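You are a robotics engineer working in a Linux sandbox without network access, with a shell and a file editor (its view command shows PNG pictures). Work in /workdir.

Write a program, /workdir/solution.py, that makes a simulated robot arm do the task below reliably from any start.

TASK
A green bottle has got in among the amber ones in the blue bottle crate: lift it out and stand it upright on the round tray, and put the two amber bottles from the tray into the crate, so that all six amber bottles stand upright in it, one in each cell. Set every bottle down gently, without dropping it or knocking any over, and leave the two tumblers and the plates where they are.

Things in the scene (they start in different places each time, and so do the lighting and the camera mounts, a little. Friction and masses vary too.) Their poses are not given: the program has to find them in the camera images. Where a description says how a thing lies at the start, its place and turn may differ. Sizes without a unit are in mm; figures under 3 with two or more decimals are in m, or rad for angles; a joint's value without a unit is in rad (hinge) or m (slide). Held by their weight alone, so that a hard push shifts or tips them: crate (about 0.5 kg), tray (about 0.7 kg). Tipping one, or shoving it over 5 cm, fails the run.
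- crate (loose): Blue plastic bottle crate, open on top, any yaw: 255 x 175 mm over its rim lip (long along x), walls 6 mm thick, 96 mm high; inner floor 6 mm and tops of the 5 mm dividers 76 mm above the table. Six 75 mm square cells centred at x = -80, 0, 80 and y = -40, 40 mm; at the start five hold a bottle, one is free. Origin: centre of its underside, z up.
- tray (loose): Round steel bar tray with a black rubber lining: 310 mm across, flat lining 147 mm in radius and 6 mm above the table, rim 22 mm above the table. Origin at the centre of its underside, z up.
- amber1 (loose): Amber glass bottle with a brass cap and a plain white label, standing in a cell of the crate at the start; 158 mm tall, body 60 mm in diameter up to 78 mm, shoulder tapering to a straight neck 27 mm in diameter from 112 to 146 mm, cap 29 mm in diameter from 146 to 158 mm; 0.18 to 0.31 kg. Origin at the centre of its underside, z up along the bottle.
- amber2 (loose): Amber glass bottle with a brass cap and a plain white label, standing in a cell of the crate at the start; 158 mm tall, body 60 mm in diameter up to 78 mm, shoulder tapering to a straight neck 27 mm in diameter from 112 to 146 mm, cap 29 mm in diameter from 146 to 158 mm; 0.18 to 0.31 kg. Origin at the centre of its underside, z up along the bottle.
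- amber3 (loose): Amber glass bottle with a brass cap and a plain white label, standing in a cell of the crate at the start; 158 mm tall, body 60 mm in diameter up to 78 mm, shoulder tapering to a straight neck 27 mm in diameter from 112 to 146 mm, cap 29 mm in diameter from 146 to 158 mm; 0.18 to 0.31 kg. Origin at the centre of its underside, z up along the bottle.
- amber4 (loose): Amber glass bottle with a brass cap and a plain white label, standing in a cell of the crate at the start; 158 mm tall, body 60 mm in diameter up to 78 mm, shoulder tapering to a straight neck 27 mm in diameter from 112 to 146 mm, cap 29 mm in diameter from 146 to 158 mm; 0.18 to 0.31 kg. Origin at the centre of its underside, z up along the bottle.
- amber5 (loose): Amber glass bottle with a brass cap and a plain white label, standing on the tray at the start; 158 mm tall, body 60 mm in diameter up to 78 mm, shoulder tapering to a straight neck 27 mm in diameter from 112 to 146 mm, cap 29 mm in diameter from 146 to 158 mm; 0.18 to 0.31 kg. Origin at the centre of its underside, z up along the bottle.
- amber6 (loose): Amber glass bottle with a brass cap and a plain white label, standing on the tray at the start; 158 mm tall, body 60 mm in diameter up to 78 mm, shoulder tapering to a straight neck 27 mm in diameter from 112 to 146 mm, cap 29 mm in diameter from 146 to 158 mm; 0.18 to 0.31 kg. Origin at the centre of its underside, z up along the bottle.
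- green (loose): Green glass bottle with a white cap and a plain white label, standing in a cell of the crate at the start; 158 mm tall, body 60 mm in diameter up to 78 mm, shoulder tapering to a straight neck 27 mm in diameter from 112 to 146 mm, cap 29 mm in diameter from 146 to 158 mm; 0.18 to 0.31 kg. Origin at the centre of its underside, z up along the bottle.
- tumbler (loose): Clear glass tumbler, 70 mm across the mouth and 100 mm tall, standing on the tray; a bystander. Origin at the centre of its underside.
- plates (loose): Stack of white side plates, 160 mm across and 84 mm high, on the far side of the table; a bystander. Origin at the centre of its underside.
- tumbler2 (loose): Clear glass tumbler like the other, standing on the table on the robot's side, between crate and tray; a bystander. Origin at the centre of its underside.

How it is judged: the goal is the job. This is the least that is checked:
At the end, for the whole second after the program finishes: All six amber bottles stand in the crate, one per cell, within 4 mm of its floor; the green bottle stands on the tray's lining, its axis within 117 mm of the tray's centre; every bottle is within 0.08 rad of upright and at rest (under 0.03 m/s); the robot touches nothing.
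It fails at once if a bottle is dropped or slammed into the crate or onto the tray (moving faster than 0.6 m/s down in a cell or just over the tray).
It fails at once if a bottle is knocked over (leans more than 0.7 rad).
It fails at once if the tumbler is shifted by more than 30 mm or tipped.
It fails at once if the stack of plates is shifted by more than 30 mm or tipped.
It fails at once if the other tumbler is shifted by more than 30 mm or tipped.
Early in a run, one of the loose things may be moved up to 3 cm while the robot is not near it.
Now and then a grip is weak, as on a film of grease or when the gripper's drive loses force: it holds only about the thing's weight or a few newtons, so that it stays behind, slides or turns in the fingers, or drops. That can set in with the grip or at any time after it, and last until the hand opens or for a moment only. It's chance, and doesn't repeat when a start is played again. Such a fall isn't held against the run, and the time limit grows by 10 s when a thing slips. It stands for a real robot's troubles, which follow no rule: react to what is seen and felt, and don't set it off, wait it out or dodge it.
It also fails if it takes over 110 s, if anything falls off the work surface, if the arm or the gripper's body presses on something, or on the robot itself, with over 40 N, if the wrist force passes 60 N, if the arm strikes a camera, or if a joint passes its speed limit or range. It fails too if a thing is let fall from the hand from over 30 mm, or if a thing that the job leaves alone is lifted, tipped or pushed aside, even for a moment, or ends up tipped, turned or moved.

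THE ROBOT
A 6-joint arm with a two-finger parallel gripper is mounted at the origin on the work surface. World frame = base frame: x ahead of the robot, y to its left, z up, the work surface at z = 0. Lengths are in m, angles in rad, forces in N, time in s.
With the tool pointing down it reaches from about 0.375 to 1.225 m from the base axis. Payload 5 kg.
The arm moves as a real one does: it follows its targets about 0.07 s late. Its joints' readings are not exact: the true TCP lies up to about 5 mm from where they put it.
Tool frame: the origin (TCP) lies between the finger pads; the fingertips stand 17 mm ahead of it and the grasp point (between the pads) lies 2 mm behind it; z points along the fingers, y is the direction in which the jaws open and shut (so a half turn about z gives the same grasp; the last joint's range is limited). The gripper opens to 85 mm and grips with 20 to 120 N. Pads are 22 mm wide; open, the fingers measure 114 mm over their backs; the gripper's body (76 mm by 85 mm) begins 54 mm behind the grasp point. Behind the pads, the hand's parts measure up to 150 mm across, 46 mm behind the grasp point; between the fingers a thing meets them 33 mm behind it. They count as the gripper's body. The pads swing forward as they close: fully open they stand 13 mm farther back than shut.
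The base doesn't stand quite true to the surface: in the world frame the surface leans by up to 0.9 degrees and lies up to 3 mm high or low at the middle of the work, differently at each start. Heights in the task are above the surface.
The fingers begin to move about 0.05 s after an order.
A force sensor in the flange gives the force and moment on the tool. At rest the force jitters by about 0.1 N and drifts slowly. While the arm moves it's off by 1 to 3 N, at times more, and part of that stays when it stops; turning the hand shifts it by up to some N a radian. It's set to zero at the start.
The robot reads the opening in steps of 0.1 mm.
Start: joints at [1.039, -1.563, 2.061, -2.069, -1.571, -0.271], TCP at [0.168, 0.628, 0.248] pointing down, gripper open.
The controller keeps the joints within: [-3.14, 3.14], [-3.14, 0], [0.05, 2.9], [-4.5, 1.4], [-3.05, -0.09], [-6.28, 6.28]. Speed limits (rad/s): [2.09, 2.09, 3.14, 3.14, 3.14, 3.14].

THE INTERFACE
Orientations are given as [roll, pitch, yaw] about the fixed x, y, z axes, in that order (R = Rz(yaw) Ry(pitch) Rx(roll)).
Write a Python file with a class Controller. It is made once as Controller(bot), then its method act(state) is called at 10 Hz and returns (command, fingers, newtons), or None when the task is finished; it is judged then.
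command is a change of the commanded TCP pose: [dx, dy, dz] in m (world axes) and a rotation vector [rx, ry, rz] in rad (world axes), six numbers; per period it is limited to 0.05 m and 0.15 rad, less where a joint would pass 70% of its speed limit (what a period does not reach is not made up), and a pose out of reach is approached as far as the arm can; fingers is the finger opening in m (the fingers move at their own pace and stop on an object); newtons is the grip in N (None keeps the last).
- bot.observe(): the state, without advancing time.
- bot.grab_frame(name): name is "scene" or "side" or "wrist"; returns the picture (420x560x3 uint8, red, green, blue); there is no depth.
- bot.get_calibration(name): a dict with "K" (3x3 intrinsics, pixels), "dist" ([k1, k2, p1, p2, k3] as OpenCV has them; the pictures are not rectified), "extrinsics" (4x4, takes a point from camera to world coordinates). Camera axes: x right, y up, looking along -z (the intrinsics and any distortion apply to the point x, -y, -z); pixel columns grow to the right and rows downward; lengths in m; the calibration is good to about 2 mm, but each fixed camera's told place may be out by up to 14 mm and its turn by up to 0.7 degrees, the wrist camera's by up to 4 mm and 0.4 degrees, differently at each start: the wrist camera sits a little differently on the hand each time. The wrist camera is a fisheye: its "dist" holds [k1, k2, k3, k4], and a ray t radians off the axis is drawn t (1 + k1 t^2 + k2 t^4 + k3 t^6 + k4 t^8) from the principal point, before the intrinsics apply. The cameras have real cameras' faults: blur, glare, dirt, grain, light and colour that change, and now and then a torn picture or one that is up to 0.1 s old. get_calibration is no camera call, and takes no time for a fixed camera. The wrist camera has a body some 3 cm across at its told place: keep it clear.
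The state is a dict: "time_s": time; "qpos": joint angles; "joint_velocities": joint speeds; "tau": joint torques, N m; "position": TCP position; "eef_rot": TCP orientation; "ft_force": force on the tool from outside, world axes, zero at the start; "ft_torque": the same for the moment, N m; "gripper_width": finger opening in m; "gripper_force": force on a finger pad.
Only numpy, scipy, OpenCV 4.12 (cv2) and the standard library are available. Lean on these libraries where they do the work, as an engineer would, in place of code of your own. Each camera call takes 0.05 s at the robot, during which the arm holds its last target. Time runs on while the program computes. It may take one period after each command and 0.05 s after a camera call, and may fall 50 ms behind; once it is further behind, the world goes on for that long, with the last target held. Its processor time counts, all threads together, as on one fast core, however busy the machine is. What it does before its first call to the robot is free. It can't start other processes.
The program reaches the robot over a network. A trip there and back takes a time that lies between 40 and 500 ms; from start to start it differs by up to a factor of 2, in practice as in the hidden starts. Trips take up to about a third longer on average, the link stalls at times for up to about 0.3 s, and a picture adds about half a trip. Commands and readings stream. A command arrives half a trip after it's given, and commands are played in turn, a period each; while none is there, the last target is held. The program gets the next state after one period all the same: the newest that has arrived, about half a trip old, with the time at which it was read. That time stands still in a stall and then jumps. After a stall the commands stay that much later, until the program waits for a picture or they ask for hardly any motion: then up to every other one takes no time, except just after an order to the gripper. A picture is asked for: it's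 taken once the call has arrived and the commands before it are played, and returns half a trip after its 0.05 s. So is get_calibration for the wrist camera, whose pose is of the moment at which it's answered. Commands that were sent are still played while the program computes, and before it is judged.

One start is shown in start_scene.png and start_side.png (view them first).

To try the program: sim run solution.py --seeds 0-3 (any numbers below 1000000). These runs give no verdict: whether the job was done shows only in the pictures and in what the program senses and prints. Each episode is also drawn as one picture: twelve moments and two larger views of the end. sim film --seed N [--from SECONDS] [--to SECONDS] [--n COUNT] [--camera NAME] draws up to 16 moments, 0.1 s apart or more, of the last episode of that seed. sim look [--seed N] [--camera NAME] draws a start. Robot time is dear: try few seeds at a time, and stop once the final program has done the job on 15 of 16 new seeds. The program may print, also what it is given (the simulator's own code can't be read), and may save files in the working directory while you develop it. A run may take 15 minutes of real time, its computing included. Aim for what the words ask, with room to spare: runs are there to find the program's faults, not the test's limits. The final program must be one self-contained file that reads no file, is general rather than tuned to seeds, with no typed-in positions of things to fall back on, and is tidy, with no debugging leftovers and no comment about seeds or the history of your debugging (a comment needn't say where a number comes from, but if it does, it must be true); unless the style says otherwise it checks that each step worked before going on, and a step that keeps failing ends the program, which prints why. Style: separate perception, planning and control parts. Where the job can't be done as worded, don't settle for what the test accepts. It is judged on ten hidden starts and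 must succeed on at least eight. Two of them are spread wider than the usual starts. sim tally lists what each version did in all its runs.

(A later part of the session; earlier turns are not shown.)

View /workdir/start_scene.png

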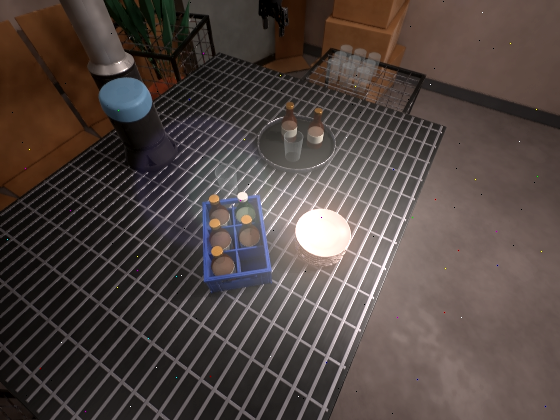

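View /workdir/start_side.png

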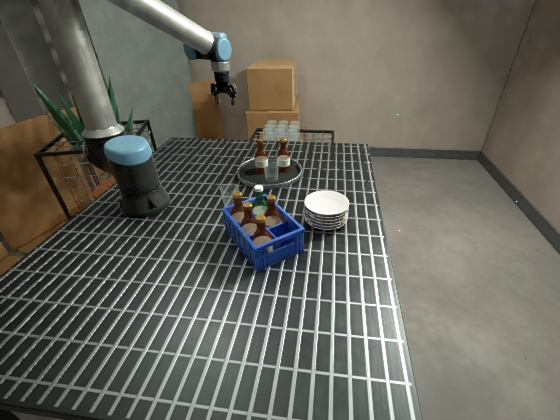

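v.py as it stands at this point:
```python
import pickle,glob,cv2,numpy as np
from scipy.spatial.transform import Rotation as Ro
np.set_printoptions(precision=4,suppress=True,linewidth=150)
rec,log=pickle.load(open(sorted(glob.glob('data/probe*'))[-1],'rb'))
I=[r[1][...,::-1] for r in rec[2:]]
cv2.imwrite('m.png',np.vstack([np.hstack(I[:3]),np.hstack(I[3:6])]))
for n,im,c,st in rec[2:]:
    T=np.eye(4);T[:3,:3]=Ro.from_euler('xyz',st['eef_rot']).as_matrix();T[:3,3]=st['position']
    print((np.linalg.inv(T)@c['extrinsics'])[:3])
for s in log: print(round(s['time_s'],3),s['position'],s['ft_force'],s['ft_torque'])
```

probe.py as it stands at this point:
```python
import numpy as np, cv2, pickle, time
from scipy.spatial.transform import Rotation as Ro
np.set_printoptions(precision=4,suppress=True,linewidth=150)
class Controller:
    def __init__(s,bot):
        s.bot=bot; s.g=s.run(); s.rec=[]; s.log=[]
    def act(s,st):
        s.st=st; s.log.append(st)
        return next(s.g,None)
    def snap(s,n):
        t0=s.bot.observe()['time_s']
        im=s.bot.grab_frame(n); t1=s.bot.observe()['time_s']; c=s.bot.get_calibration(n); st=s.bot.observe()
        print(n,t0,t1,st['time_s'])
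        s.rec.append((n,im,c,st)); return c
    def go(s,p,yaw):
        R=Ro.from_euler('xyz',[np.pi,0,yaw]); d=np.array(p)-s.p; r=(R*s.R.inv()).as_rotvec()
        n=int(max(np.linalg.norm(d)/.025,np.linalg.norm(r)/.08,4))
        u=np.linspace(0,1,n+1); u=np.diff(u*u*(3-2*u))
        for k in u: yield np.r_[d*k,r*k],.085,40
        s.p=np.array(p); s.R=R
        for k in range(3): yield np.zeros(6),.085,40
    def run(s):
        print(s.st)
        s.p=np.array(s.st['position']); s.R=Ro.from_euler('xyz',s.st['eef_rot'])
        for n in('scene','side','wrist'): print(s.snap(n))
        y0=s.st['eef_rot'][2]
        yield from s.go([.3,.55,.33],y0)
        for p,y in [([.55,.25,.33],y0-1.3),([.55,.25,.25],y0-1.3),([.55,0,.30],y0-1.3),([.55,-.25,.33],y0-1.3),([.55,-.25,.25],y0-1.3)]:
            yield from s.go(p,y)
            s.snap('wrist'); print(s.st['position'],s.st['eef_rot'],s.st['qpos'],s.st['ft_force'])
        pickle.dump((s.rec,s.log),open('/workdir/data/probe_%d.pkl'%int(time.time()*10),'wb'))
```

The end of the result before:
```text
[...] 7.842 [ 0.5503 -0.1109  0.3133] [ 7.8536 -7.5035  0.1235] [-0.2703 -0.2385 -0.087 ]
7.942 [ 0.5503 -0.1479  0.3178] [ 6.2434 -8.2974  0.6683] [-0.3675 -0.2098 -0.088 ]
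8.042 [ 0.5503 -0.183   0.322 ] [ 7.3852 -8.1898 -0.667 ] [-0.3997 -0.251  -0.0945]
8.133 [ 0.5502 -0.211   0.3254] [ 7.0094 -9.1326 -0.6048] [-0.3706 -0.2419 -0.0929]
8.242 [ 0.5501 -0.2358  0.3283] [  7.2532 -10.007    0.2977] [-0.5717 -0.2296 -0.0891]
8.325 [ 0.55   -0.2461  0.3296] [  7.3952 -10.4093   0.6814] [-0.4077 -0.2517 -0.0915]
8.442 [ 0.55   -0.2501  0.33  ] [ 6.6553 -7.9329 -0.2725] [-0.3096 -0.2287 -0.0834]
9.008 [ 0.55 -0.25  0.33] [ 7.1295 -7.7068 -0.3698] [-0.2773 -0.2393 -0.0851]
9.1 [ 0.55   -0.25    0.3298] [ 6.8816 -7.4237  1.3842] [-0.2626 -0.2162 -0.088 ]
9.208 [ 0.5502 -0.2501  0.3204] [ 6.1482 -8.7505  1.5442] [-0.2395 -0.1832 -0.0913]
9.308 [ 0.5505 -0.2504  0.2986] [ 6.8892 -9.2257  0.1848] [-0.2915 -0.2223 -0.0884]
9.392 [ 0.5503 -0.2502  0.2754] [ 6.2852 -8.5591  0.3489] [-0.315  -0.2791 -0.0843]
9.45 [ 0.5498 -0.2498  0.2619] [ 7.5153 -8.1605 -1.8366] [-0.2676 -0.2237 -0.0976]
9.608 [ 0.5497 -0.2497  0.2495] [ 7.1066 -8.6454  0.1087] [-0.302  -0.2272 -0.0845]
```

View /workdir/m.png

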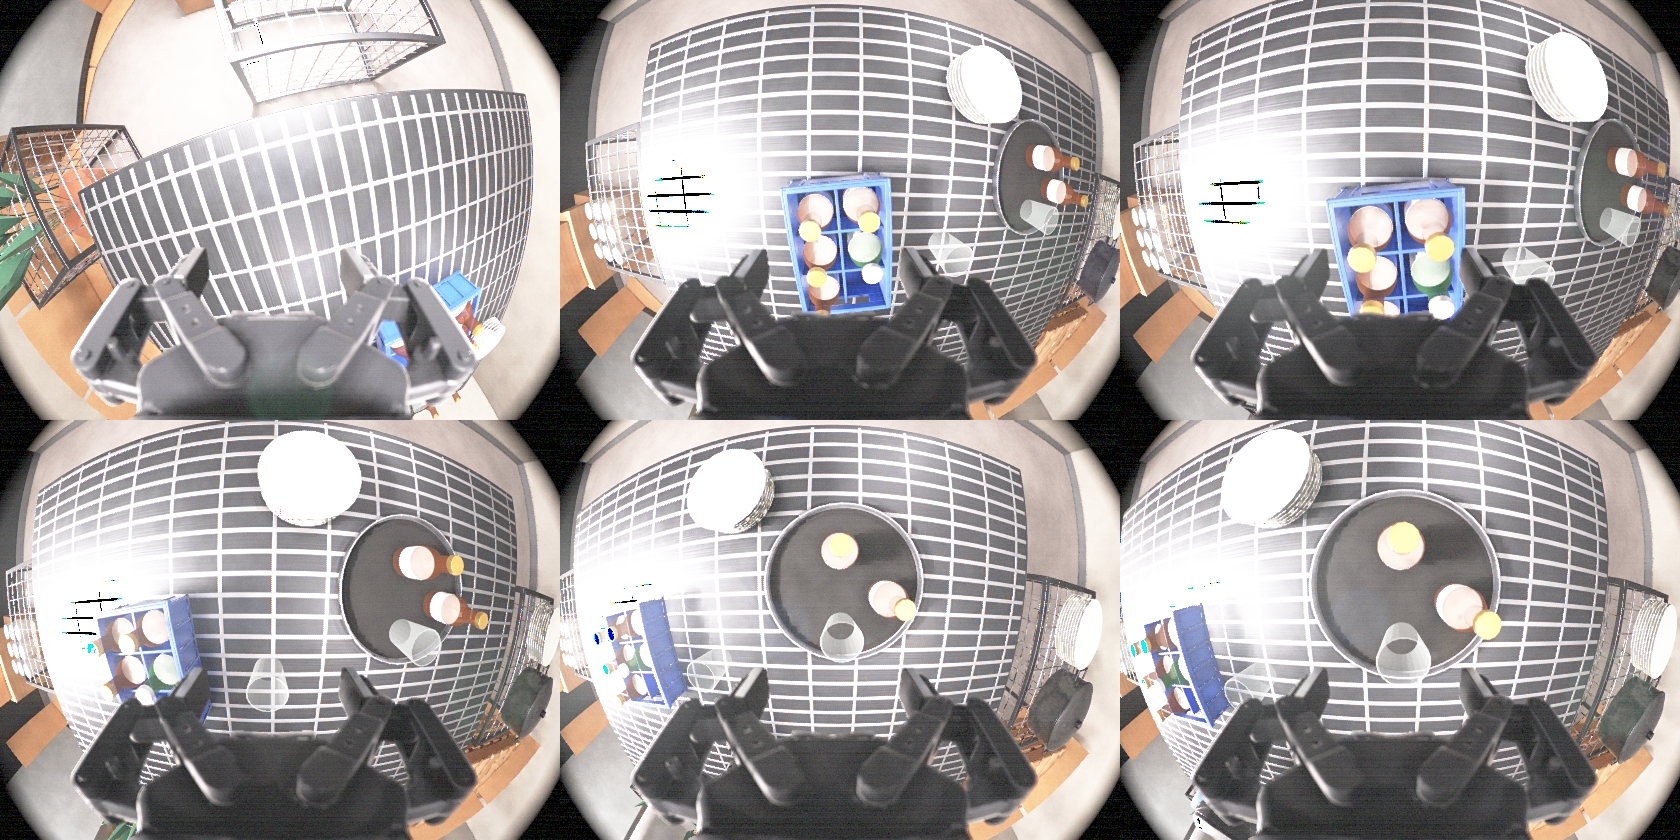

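```bash
cd /workdir; for s in 1 2 3 4 5 6 7 8 9 10 11 12; do sim look --seed $s --camera wrist; done >/dev/null; for s in 4 5 6 7 8 9 10 11 12 13 14 15; do sim look --seed $s; done > /dev/null;  python3 -c "
import cv2,numpy as np,pickle,glob
for o,n in((6,'m.png'),(18,'m2.png')):
  I=[cv2.imread(f'pics/look_{i}.png') for i in range(o,o+12)]
  cv2.imwrite(n,np.vstack([np.hstack(I[k:k+4]) for k in (0,4,8)]))
rec,log=pickle.load(open(sorted(glob.glob('data/probe*'))[-1],'rb'))
a=rec[4][1][150:330,190:370,::-1];b=rec[7][1][60:280,180:400,::-1]
cv2.imwrite('m3.png',np.hstack([cv2.resize(x,(800,800),interpolation=cv2.INTER_CUBIC) for x in(a,b)]))
"
```

View /workdir/m.png

View /workdir/m2.png

View /workdir/m3.png

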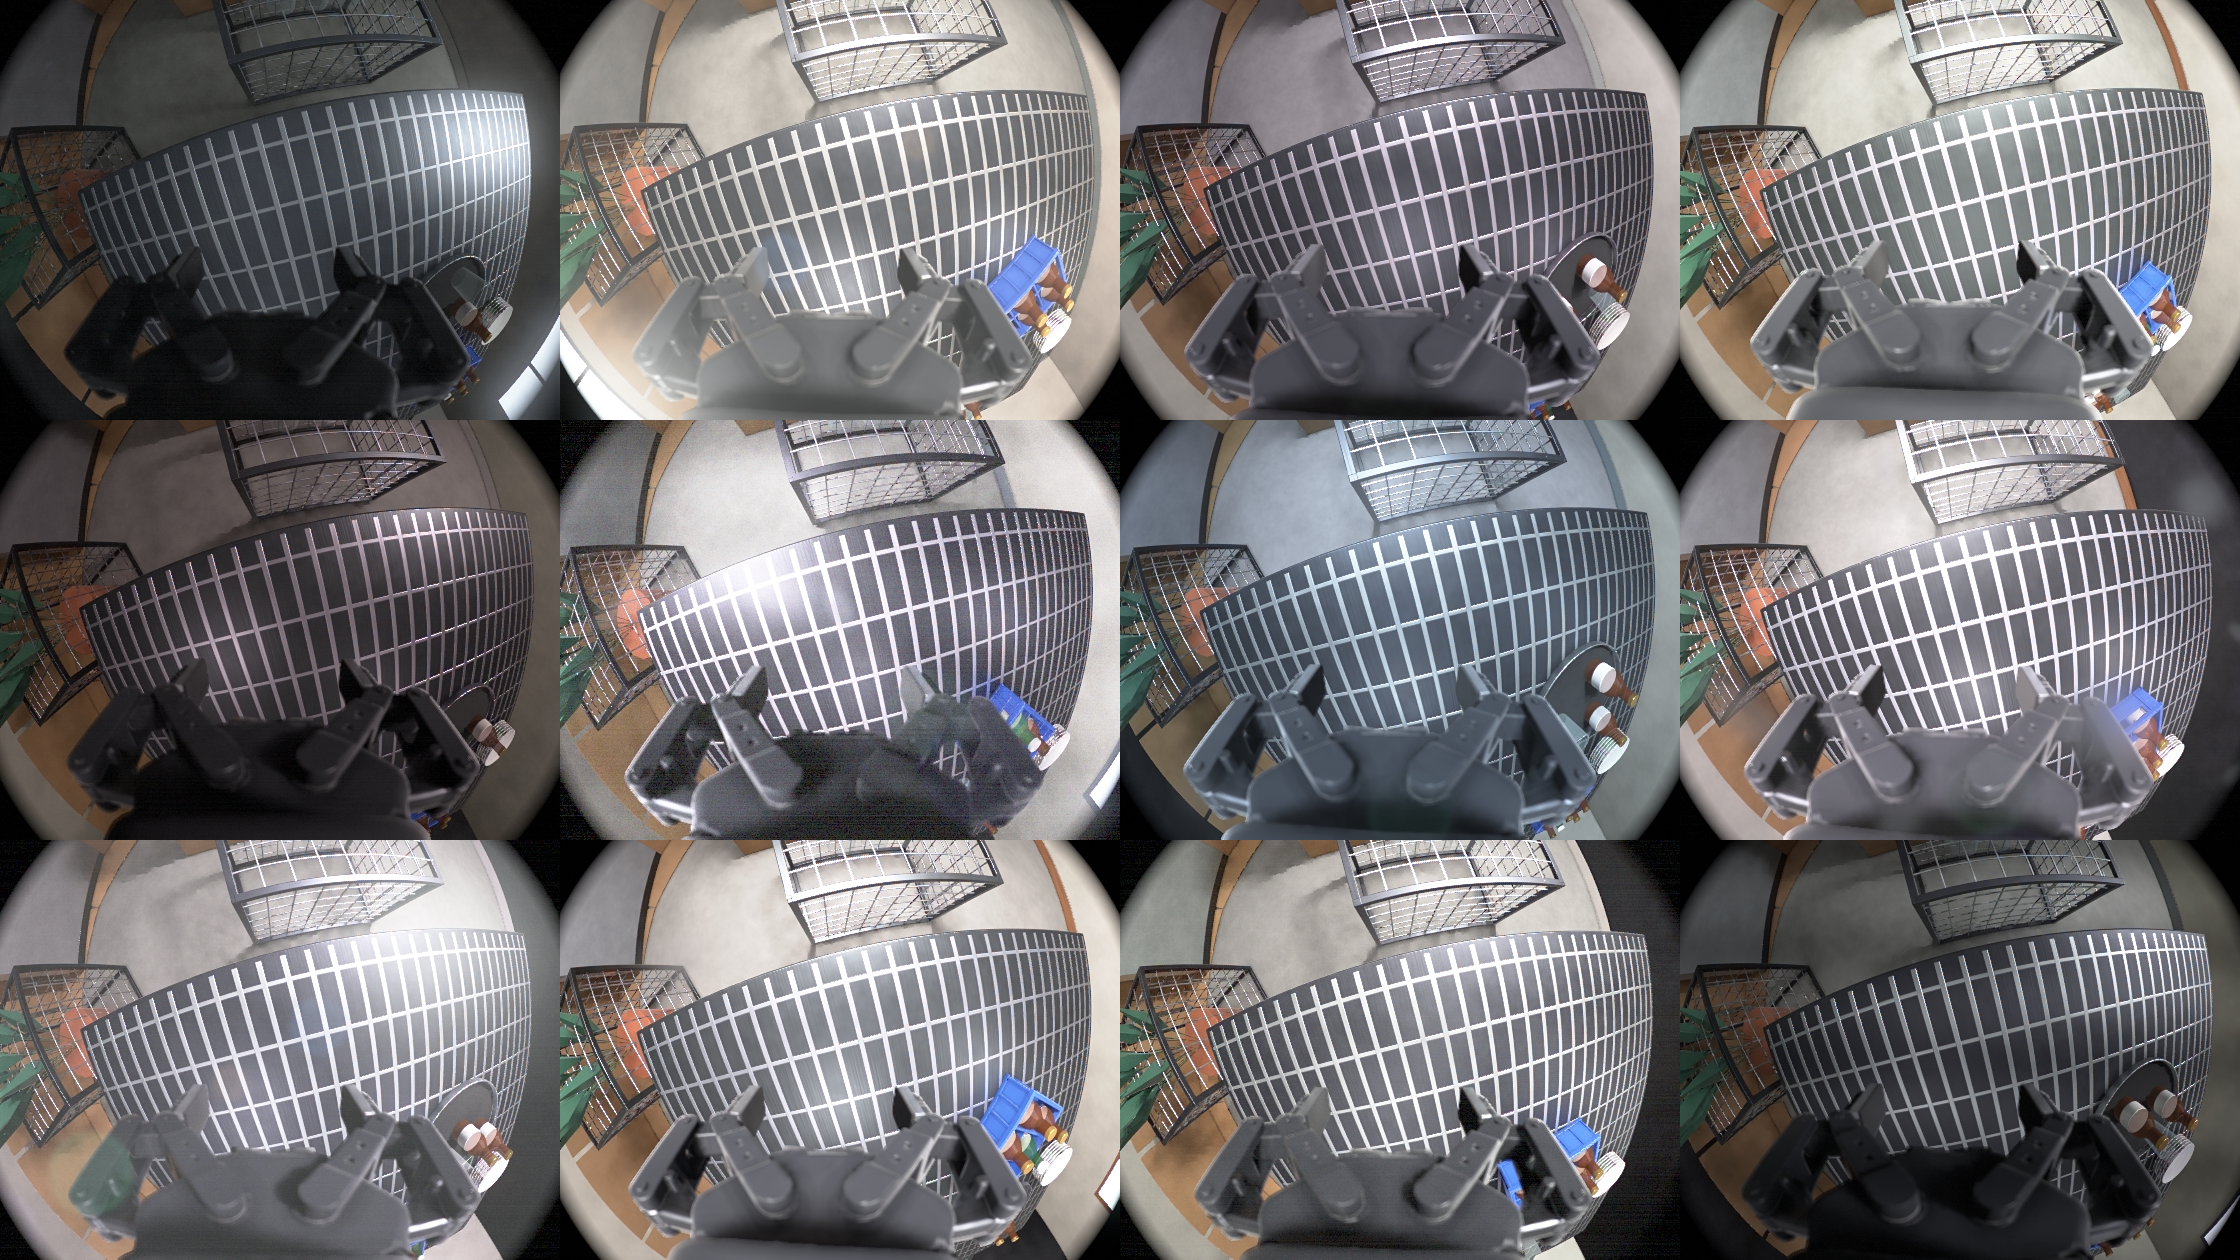

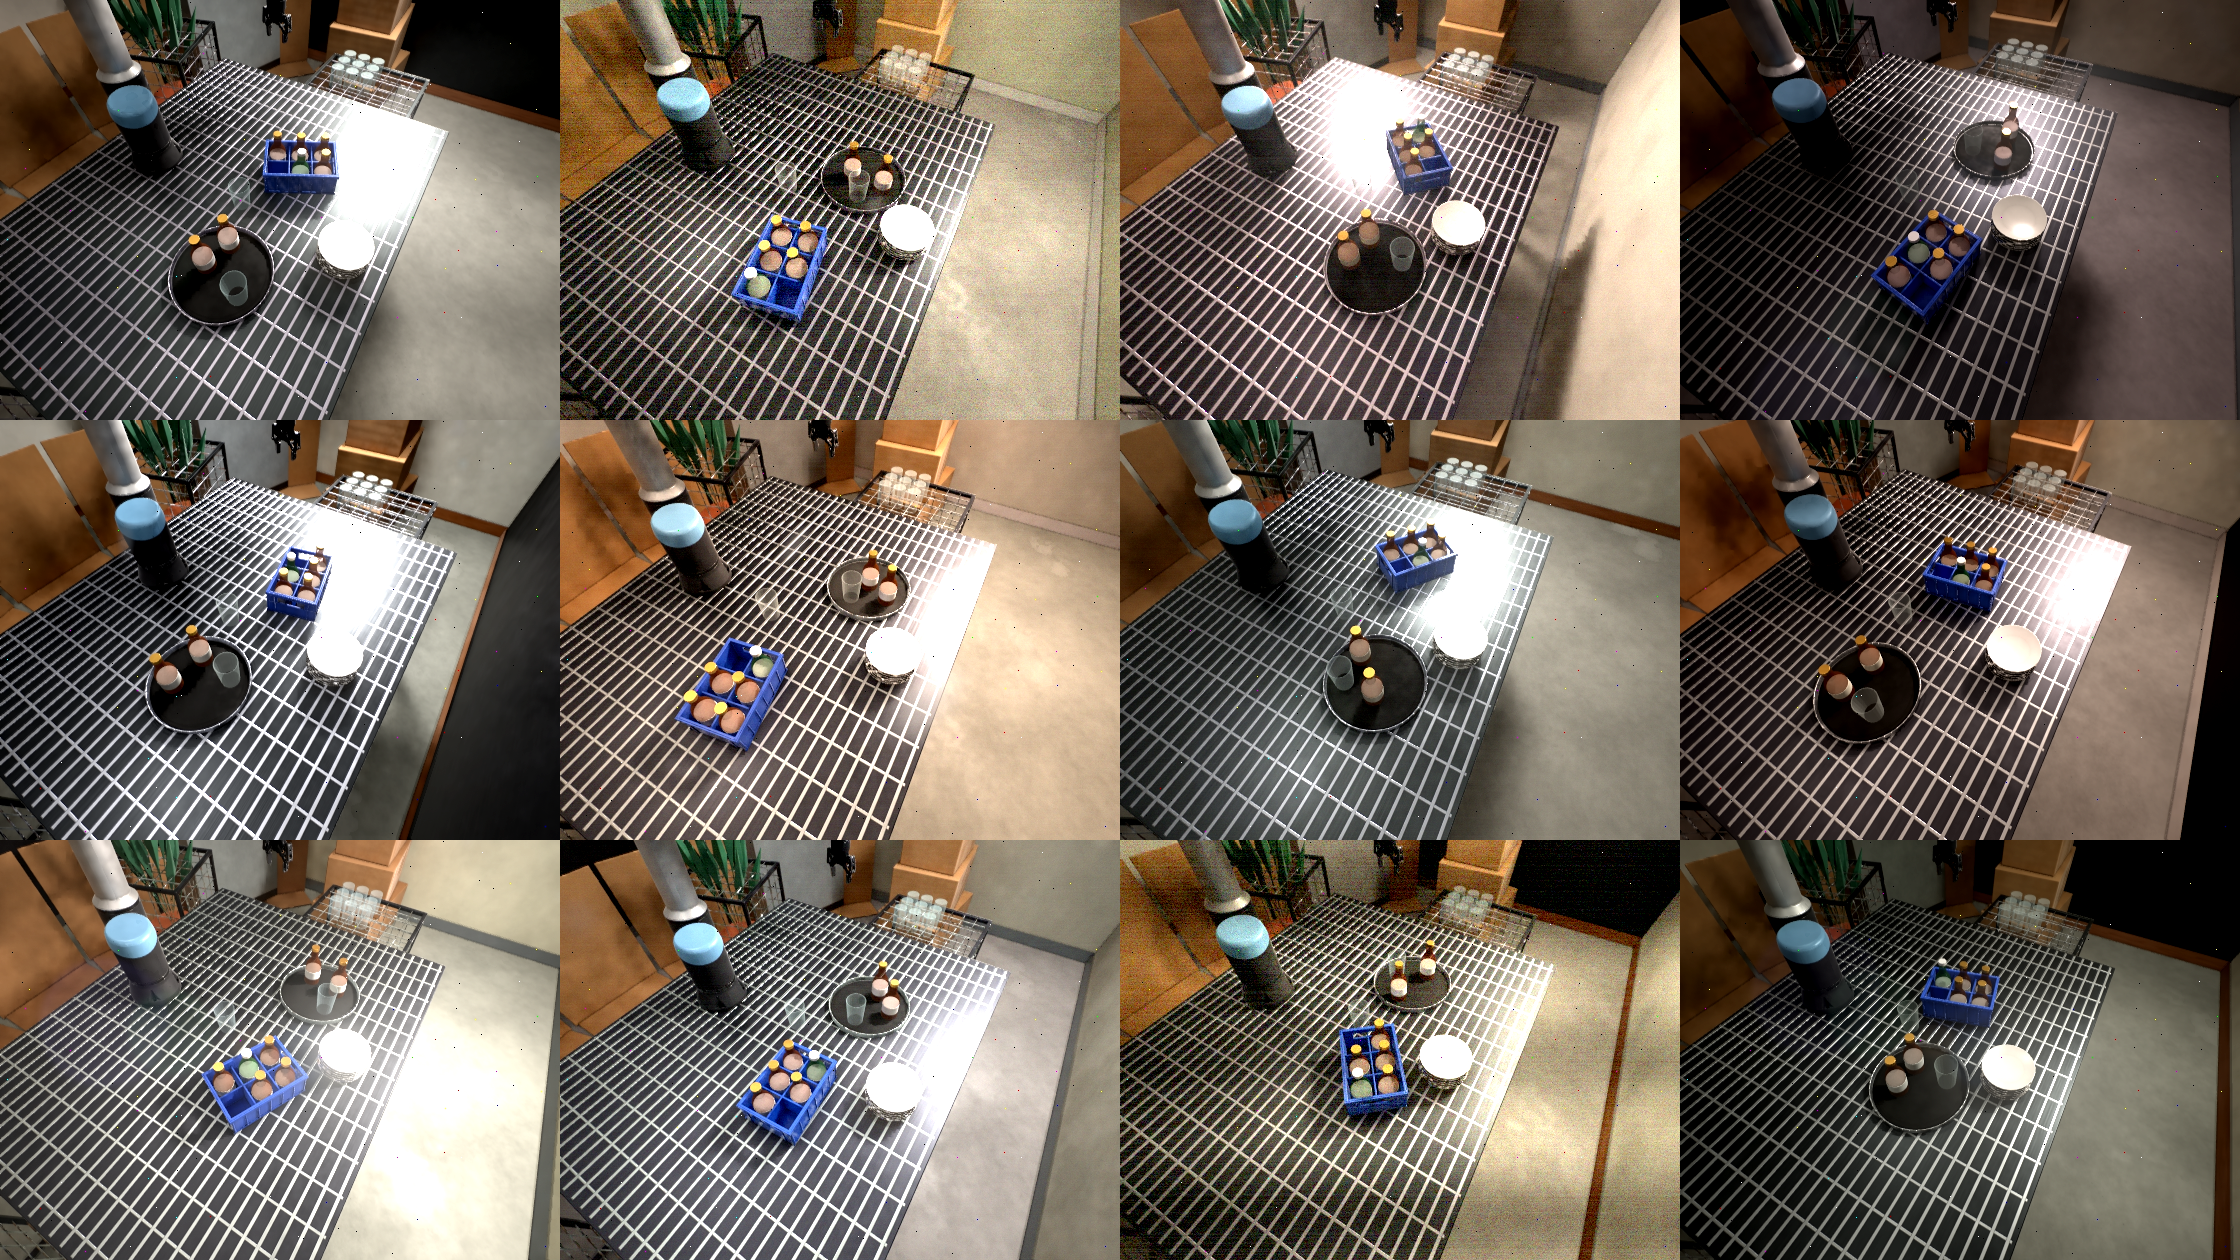

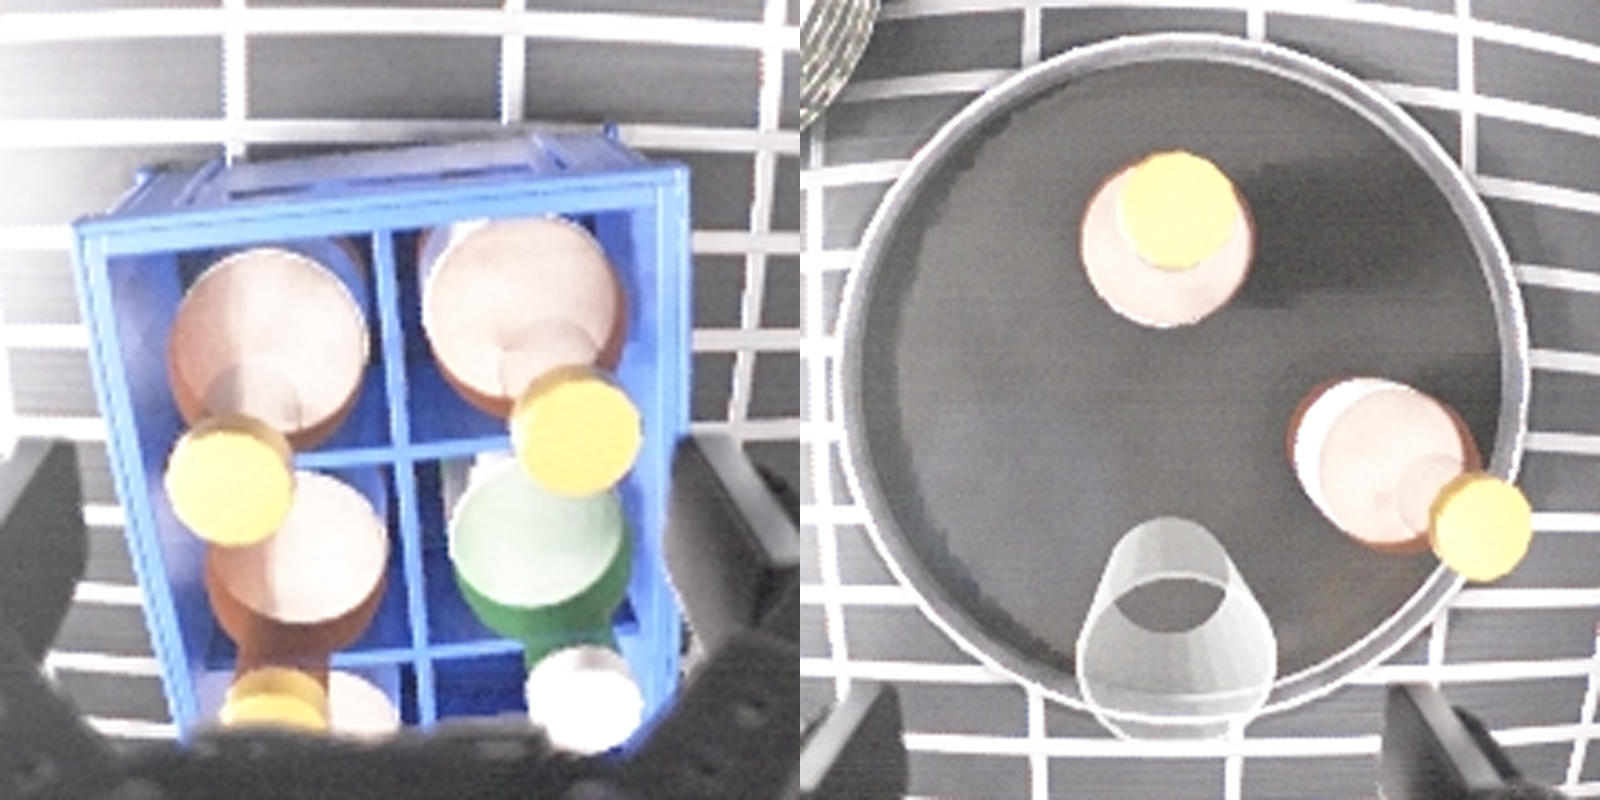

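```bash
cd /workdir; cat > coarse.py <<'E'
import numpy as np, cv2
class View:
    def __init__(s,im,c,fish=False):
        s.im=im; s.K=c['K']; s.dist=np.array(c['dist'],float); s.fish=fish
        s.T=c['extrinsics']@np.diag([1,-1,-1,1.])
    def project(s,P):
        q=(P.reshape(-1,3)-s.T[:3,3])@s.T[:3,:3]
        n=q[:,:2]/np.maximum(q[:,2:],1e-3)
        if s.fish: uv=cv2.fisheye.distortPoints(n[None],s.K,s.dist)[0]
        else: uv=cv2.projectPoints(np.c_[n,np.ones(len(n))],np.zeros(3),np.zeros(3),s.K,s.dist)[0][:,0]
        return uv.reshape(P.shape[:-1]+(2,))
    def sample(s,P,im): return cv2.remap(im,s.project(P).astype(np.float32),None,cv2.INTER_LINEAR)
def grid(c,h,st,z):
    a=np.arange(-round(h/st),round(h/st)+1)*st
    X,Y=np.meshgrid(c[0]+a,c[1]+a); return np.dstack([X,Y,np.full_like(X,z)])
def ring(im,r,w=1.0):
    gx=cv2.Sobel(im,cv2.CV_32F,1,0);gy=cv2.Sobel(im,cv2.CV_32F,0,1)
    m=gx*gx+gy*gy; m=m+np.median(m)+1e-6
    n=int(r+3*w); y,x=np.mgrid[-n:n+1,-n:n+1]; d=np.hypot(x,y)+1e-6
    k=np.exp(-.5*((d-r)/w)**2);k/=k.sum()
    return cv2.filter2D((gx*gx-gy*gy)/m,-1,k*(x*x-y*y)/d**2)+cv2.filter2D(2*gx*gy/m,-1,k*2*x*y/d**2)
def coarse(views,dbg=None):
    st=.005
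    G=grid((.7,0),.7,st,.06); reach=(np.hypot(G[...,0],G[...,1])>.33)&(np.hypot(G[...,0],G[...,1])<1.15)
    sc=0;sr=0
    for v in views:
        f=cv2.medianBlur(v.im,3).astype(np.float32)
        b=np.clip((f[...,2]-f[...,:2].max(2))/(f[...,2]+20)-.15,0,.25)*4
        sc=sc+cv2.blur(v.sample(G,b),(37,37))
    c=G.reshape(-1,3)[np.argmax(sc*reach)]
    G[...,2]=.02
    for v in views:
        g=np.log(v.im.astype(np.float32).mean(2)+15)
        r=ring(v.sample(G,cv2.GaussianBlur(g,(0,0),.6)),.151/st,1.2)
        if dbg is not None: dbg.append(r)
        sr=sr+cv2.dilate(r,np.ones((5,5)))
    sr=sr*reach*(np.linalg.norm(G[...,:2]-c[:2],axis=2)>.22)
    t=G.reshape(-1,3)[np.argmax(sr)]
    s2=(sr*(np.linalg.norm(G[...,:2]-t[:2],axis=2)>.08)).max()
    return c,t,(sc*reach).max(),sr.max(),s2
if __name__=='__main__':
    import pickle,glob
    rec,log=pickle.load(open(sorted(glob.glob('data/probe*'))[0],'rb'))
    print(coarse([View(r[1],r[2]) for r in rec[:2]]))
    print(coarse([View(r[1],r[2]) for r in rec[1:2]]))
    for i in [1,2,3,4]+list(range(18,30)):
        print(i,coarse([View(cv2.imread(f'pics/look_{i}.png')[...,::-1].copy(),rec[0][2])]))
E
time python3 coarse.py
```

```text
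(array([0.4 , 0.18, 0.02]), array([ 0.575, -0.28 ,  0.02 ]), np.float32(0.8392216), np.float32(1.2940809), np.float32(0.45789367))
(array([0.415, 0.175, 0.02 ]), array([ 0.575, -0.28 ,  0.02 ]), np.float32(0.4956608), np.float32(0.6559706), np.float32(0.26542646))
1 (array([0.375, 0.2  , 0.02 ]), array([ 0.57, -0.28,  0.02]), np.float32(0.4489873), np.float32(0.6361396), np.float32(0.2648722))
2 (array([ 0.535, -0.18 ,  0.02 ]), array([0.51, 0.21, 0.02]), np.float32(0.45731482), np.float32(0.47806296), np.float32(0.2697613))
3 (array([0.495, 0.235, 0.02 ]), array([ 0.43, -0.29,  0.02]), np.float32(0.5945524), np.float32(0.6516297), np.float32(0.335131))
4 (array([ 0.55 , -0.285,  0.02 ]), array([0.535, 0.295, 0.02 ]), np.float32(0.5220371), np.float32(0.4337613), np.float32(0.24846694))
18 (array([0.535, 0.125, 0.02 ]), array([ 0.505, -0.28 ,  0.02 ]), np.float32(0.6358455), np.float32(0.6378906), np.float32(0.3193078))
19 (array([ 0.545, -0.3  ,  0.02 ]), array([0.55, 0.17, 0.02]), np.float32(0.51967424), np.float32(0.5172795), np.float32(0.232701))
20 (array([0.565, 0.175, 0.02 ]), array([ 0.575, -0.21 ,  0.02 ]), np.float32(0.35674676), np.float32(0.5487125), np.float32(0.27582902))
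21 (array([ 0.595, -0.26 ,  0.02 ]), array([0.51 , 0.335, 0.02 ]), np.float32(0.5788989), np.float32(0.47060385), np.float32(0.3110858))
22 (array([0.54, 0.13, 0.02]), array([ 0.425, -0.285,  0.02 ]), np.float32(0.4949972), np.float32(0.695933), np.float32(0.2672786))
23 (array([ 0.425, -0.3  ,  0.02 ]), array([0.54 , 0.235, 0.02 ]), np.float32(0.51636404), np.float32(0.6065092), np.float32(0.28038543))
24 (array([0.46, 0.23, 0.02]), array([ 0.57, -0.2 ,  0.02]), np.float32(0.5532274), np.float32(0.671673), np.float32(0.29783267))
25 (array([0.43 , 0.155, 0.02 ]), array([ 0.415, -0.325,  0.02 ]), np.float32(0.7008961), np.float32(0.70539117), np.float32(0.29677913))
26 (array([ 0.57 , -0.205,  0.02 ]), array([0.545, 0.32 , 0.02 ]), np.float32(0.5113824), np.float32(0.5286768), np.float32(0.29244587))
27 (array([ 0.525, -0.25 ,  0.02 ]), array([0.54, 0.24, 0.02]), np.float32(0.58908606), np.float32(0.5951191), np.float32(0.30951998))
28 (array([ 0.475, -0.07 ,  0.02 ]), array([0.425, 0.32 , 0.02 ]), np.float32(0.40227968), np.float32(0.5211321), np.float32(0.2758552))
29 (array([0.41 , 0.145, 0.02 ]), array([ 0.5  , -0.175,  0.02 ]), np.float32(0.66053545), np.float32(0.53564715), np.float32(0.28895986))

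real	0m1.937s
user	0m1.706s
sys	0m0.451s
```

```bash
cd /workdir; python3 - <<'E'
co=open('coarse.py').read().split("if __name__")[0]
p=open('probe.py').read()
a=p.index("        print(s.st)"); b=p.index("        pickle.dump")
p=p[:a]+'''        s.p=np.array(s.st['position']); s.R=Ro.from_euler('xyz',s.st['eef_rot'])
        for n in('scene','side'): s.snap(n)
        c,t,*q=coarse([View(r[1],r[2]) for r in s.rec]); print(c,t,q)
        for p,y in [([c[0],c[1]-.03,.31],1.57),([c[0],c[1]+.03,.31],-1.57),([c[0]+.04,c[1]+.04,.22],-1.57),([t[0],t[1]+.04,.31],-1.57),([t[0]+.05,t[1]+.02,.22],-1.57)]:
            if y<0 and s.R.as_euler('xyz')[2]>0: y=-1.56
            if p[2]>.3 and s.p[2]<.24: yield from s.go(s.p+[0,0,.06],y)
            yield from s.go(p,y)
            s.snap('wrist')
'''+p[b:]
p=p.replace("        print(n,t0,t1,st['time_s'])\n","        print(round(t1-t0,2),end=' ')\n")
open('probe2.py','w').write(co+p)
E
sim run probe2.py --seeds 1-7; cat > v.py <<'E'
import pickle,glob,cv2,numpy as np
rows=[]
for f in sorted(glob.glob('data/probe*'))[1:]:
    rec,log=pickle.load(open(f,'rb'))
    rows.append(np.hstack([r[1][20:320,100:460,::-1] for r in rec[2:]]))
cv2.imwrite('m.png',np.vstack(rows))
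E
python3 v.py
```

View /workdir/m.png

```text
seed 1: ran (16.65 s, 0.17 s of it while the program computed)
  peaks (forces smoothed over 0.04 s; joint_speed as a share of its limit): {'wrist_N': 3.42, 'joint_speed': 0.47}
  printed:
    0.21 0.28 [ 0.555 -0.205  0.02 ] [0.52  0.215 0.02 ] [np.float32(1.0446589), np.float32(0.8562122), np.float32(0.39978242)]
    0.31 0.31 0.28 0.31 0.32 
seed 2: ran (16.43 s, 0.2 s of it while the program computed)
  peaks (forces smoothed over 0.04 s; joint_speed as a share of its limit): {'wrist_N': 3.42, 'joint_speed': 0.39}
  printed:
    0.26 0.36 [0.54 0.2  0.02] [ 0.465 -0.3    0.02 ] [np.float32(1.3351896), np.float32(1.1185448), np.float32(0.50501925)]
    0.38 0.39 0.38 0.4 0.37 
seed 3: ran (17.67 s, 0.24 s of it while the program computed)
  peaks (forces smoothed over 0.04 s; joint_speed as a share of its limit): {'wrist_N': 3.45, 'joint_speed': 0.46}
  printed:
    0.19 0.25 [ 0.59 -0.33  0.02] [0.57  0.255 0.02 ] [np.float32(0.7811176), np.float32(0.9203711), np.float32(0.40407795)]
    0.28 0.29 0.27 0.29 0.26 
seed 4: ran (14.97 s, 0.18 s of it while the program computed)
  peaks (forces smoothed over 0.04 s; joint_speed as a share of its limit): {'wrist_N': 3.42, 'joint_speed': 0.39}
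  printed:
    0.18 0.26 [0.515 0.145 0.02 ] [ 0.505 -0.26   0.02 ] [np.float32(0.6491418), np.float32(1.1643659), np.float32(0.43184242)]
    0.27 0.33 0.28 0.28 0.28 
seed 5: ran (17.27 s, 0.18 s of it while the program computed)
  peaks (forces smoothed over 0.04 s; joint_speed as a share of its limit): {'wrist_N': 3.44, 'joint_speed': 0.49}
  printed:
    0.18 0.23 [ 0.56  -0.355  0.02 ] [0.57 0.17 0.02] [np.float32(1.0614587), np.float32(1.013136), np.float32(0.37533906)]
    0.26 0.26 0.26 0.27 0.33 
seed 6: ran (15.12 s, 0.14 s of it while the program computed)
  peaks (forces smoothed over 0.04 s; joint_speed as a share of its limit): {'wrist_N': 3.42, 'joint_speed': 0.39}
  printed:
    0.19 0.28 [0.575 0.18  0.02 ] [ 0.585 -0.185  0.02 ] [np.float32(0.9664668), np.float32(1.0445381), np.float32(0.47716582)]
    0.37 0.29 0.28 0.35 0.28 
seed 7: ran (17.48 s, 0.1 s of it while the program computed)
  peaks (forces smoothed over 0.04 s; joint_speed as a share of its limit): {'wrist_N': 3.46, 'joint_speed': 0.46}
  printed:
    0.17 0.25 [ 0.58 -0.31  0.02] [0.545 0.32  0.02 ] [np.float32(0.84489095), np.float32(1.0943614), np.float32(0.5309809)]
    0.25 0.24 0.26 0.33 0.25 
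seed 1 drawn, picture: /workdir/pics/film_8_1.png
seed 2 drawn, picture: /workdir/pics/film_8_2.png
seed 3 drawn, picture: /workdir/pics/film_8_3.png
seed 4 drawn, picture: /workdir/pics/film_8_4.png
seed 5 drawn, picture: /workdir/pics/film_8_5.png
seed 6 drawn, picture: /workdir/pics/film_8_6.png
seed 7 drawn, picture: /workdir/pics/film_8_7.png
7 run
```

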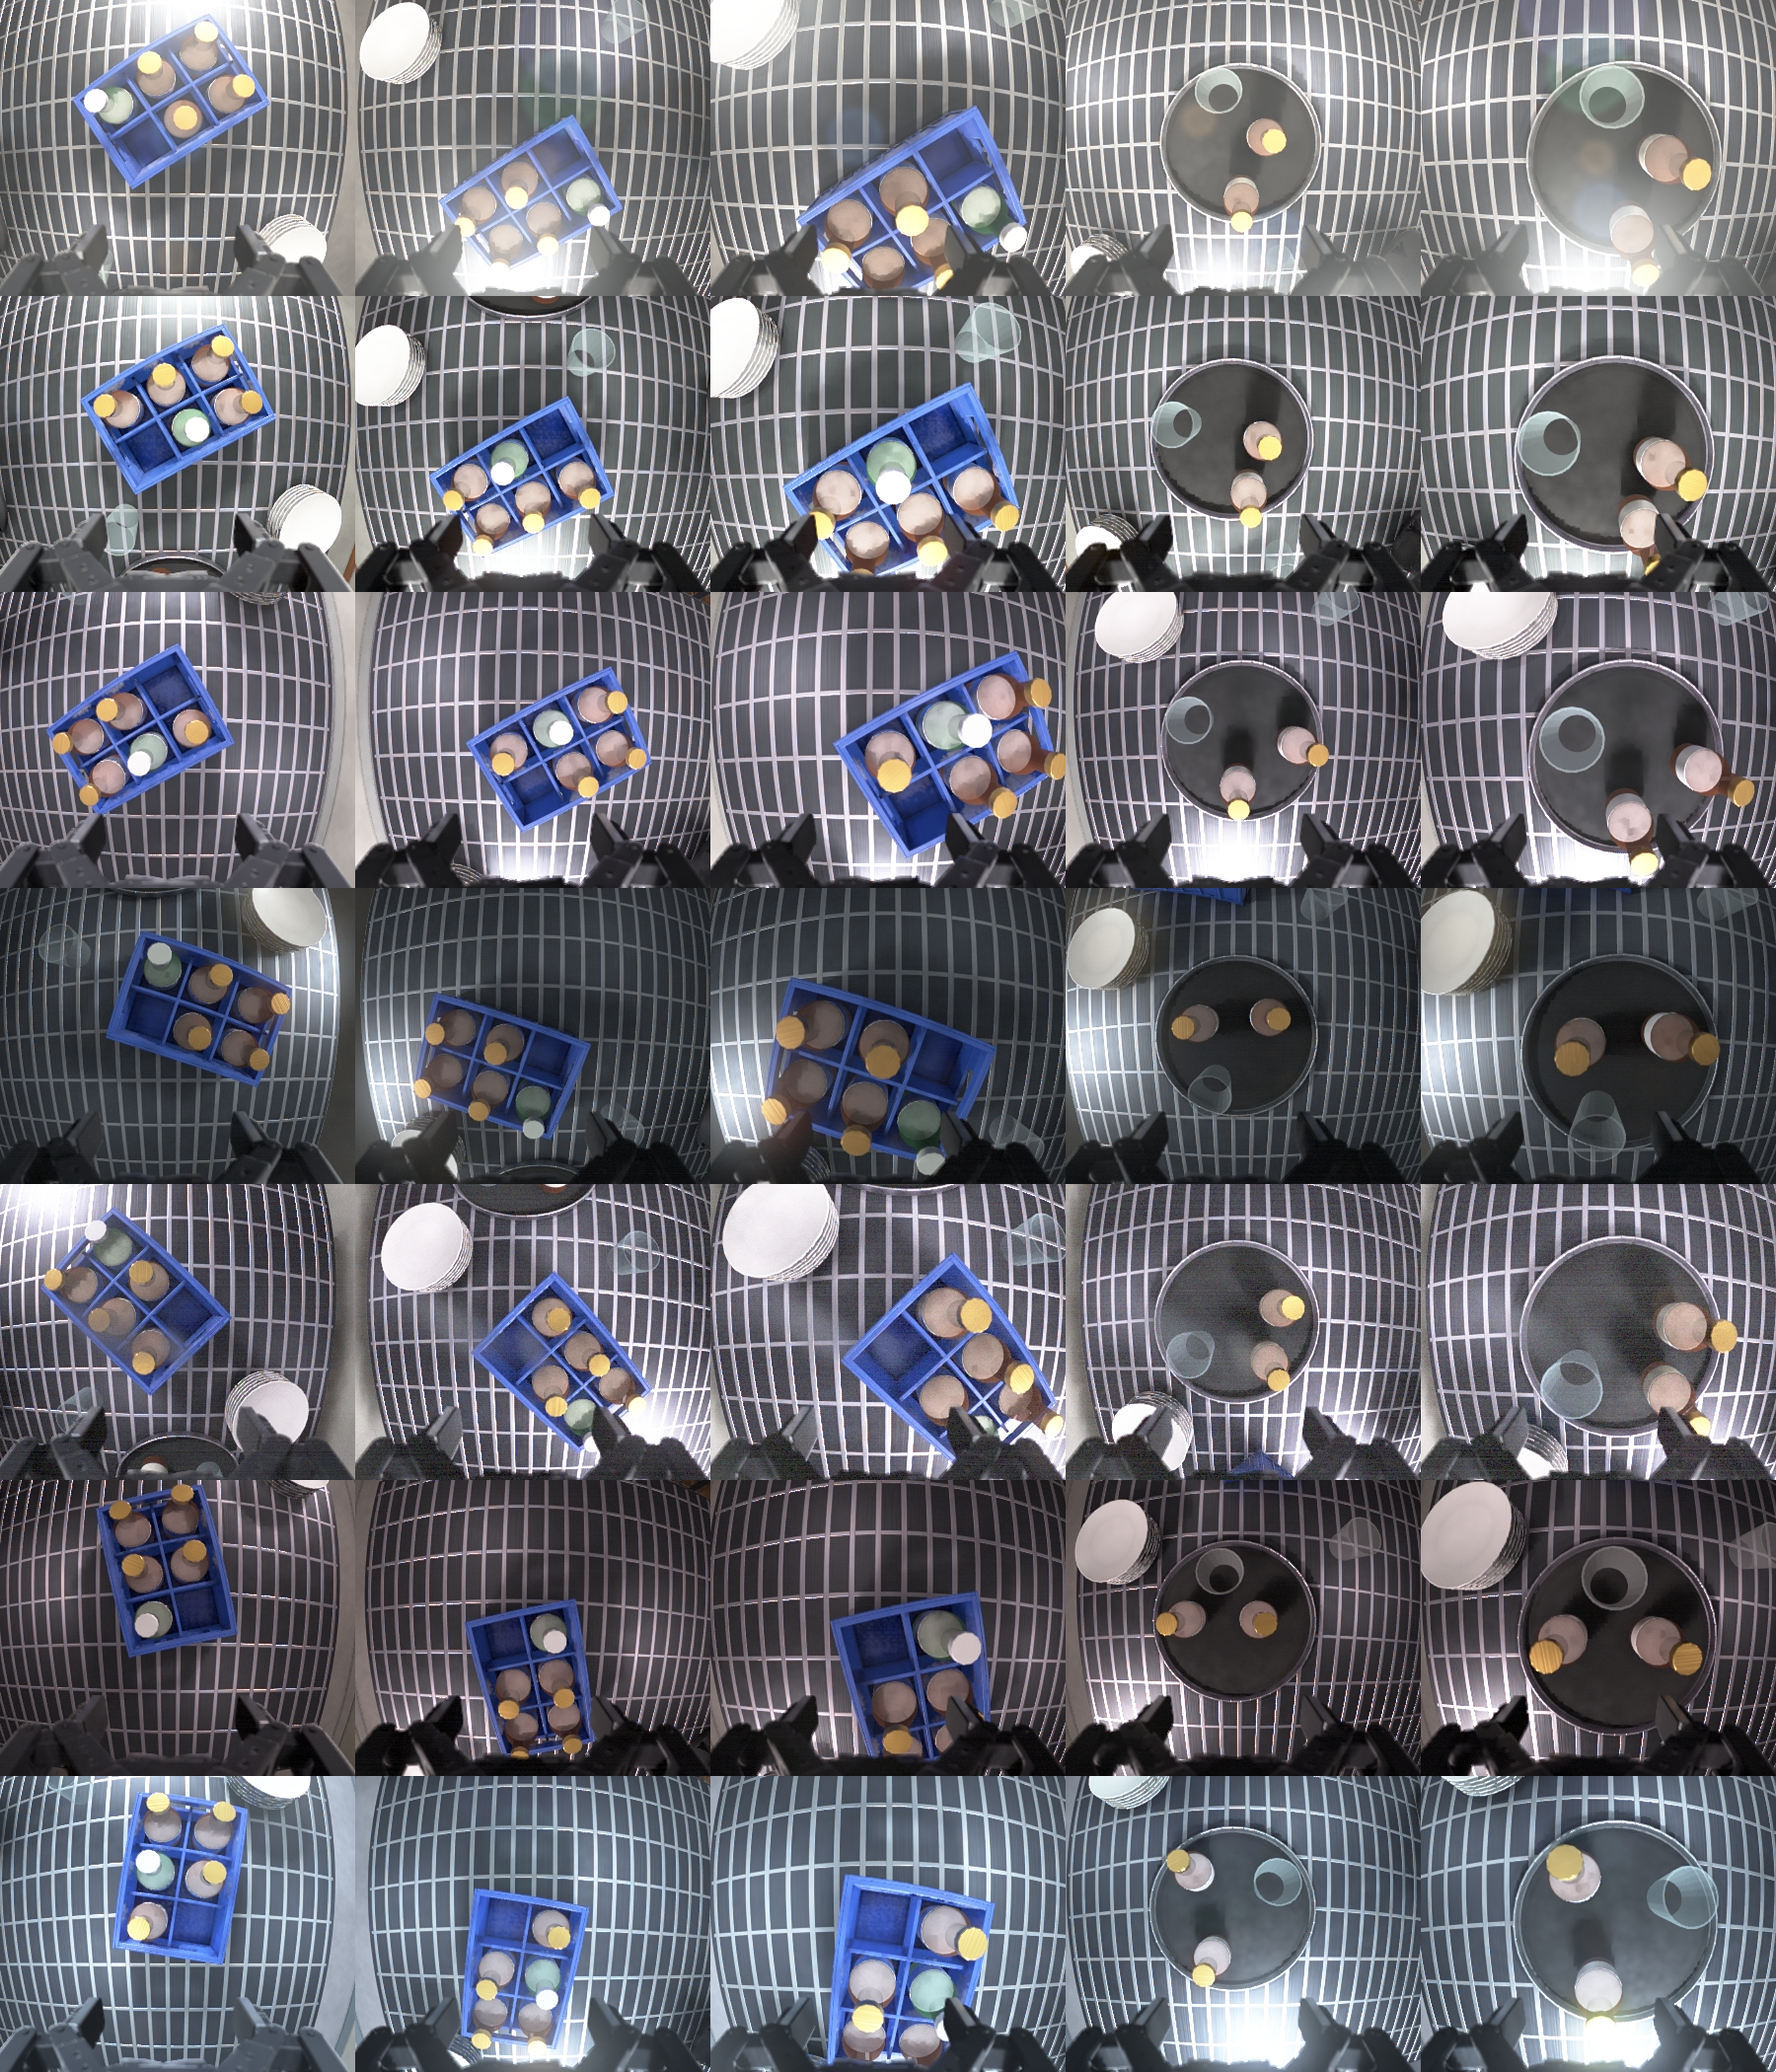

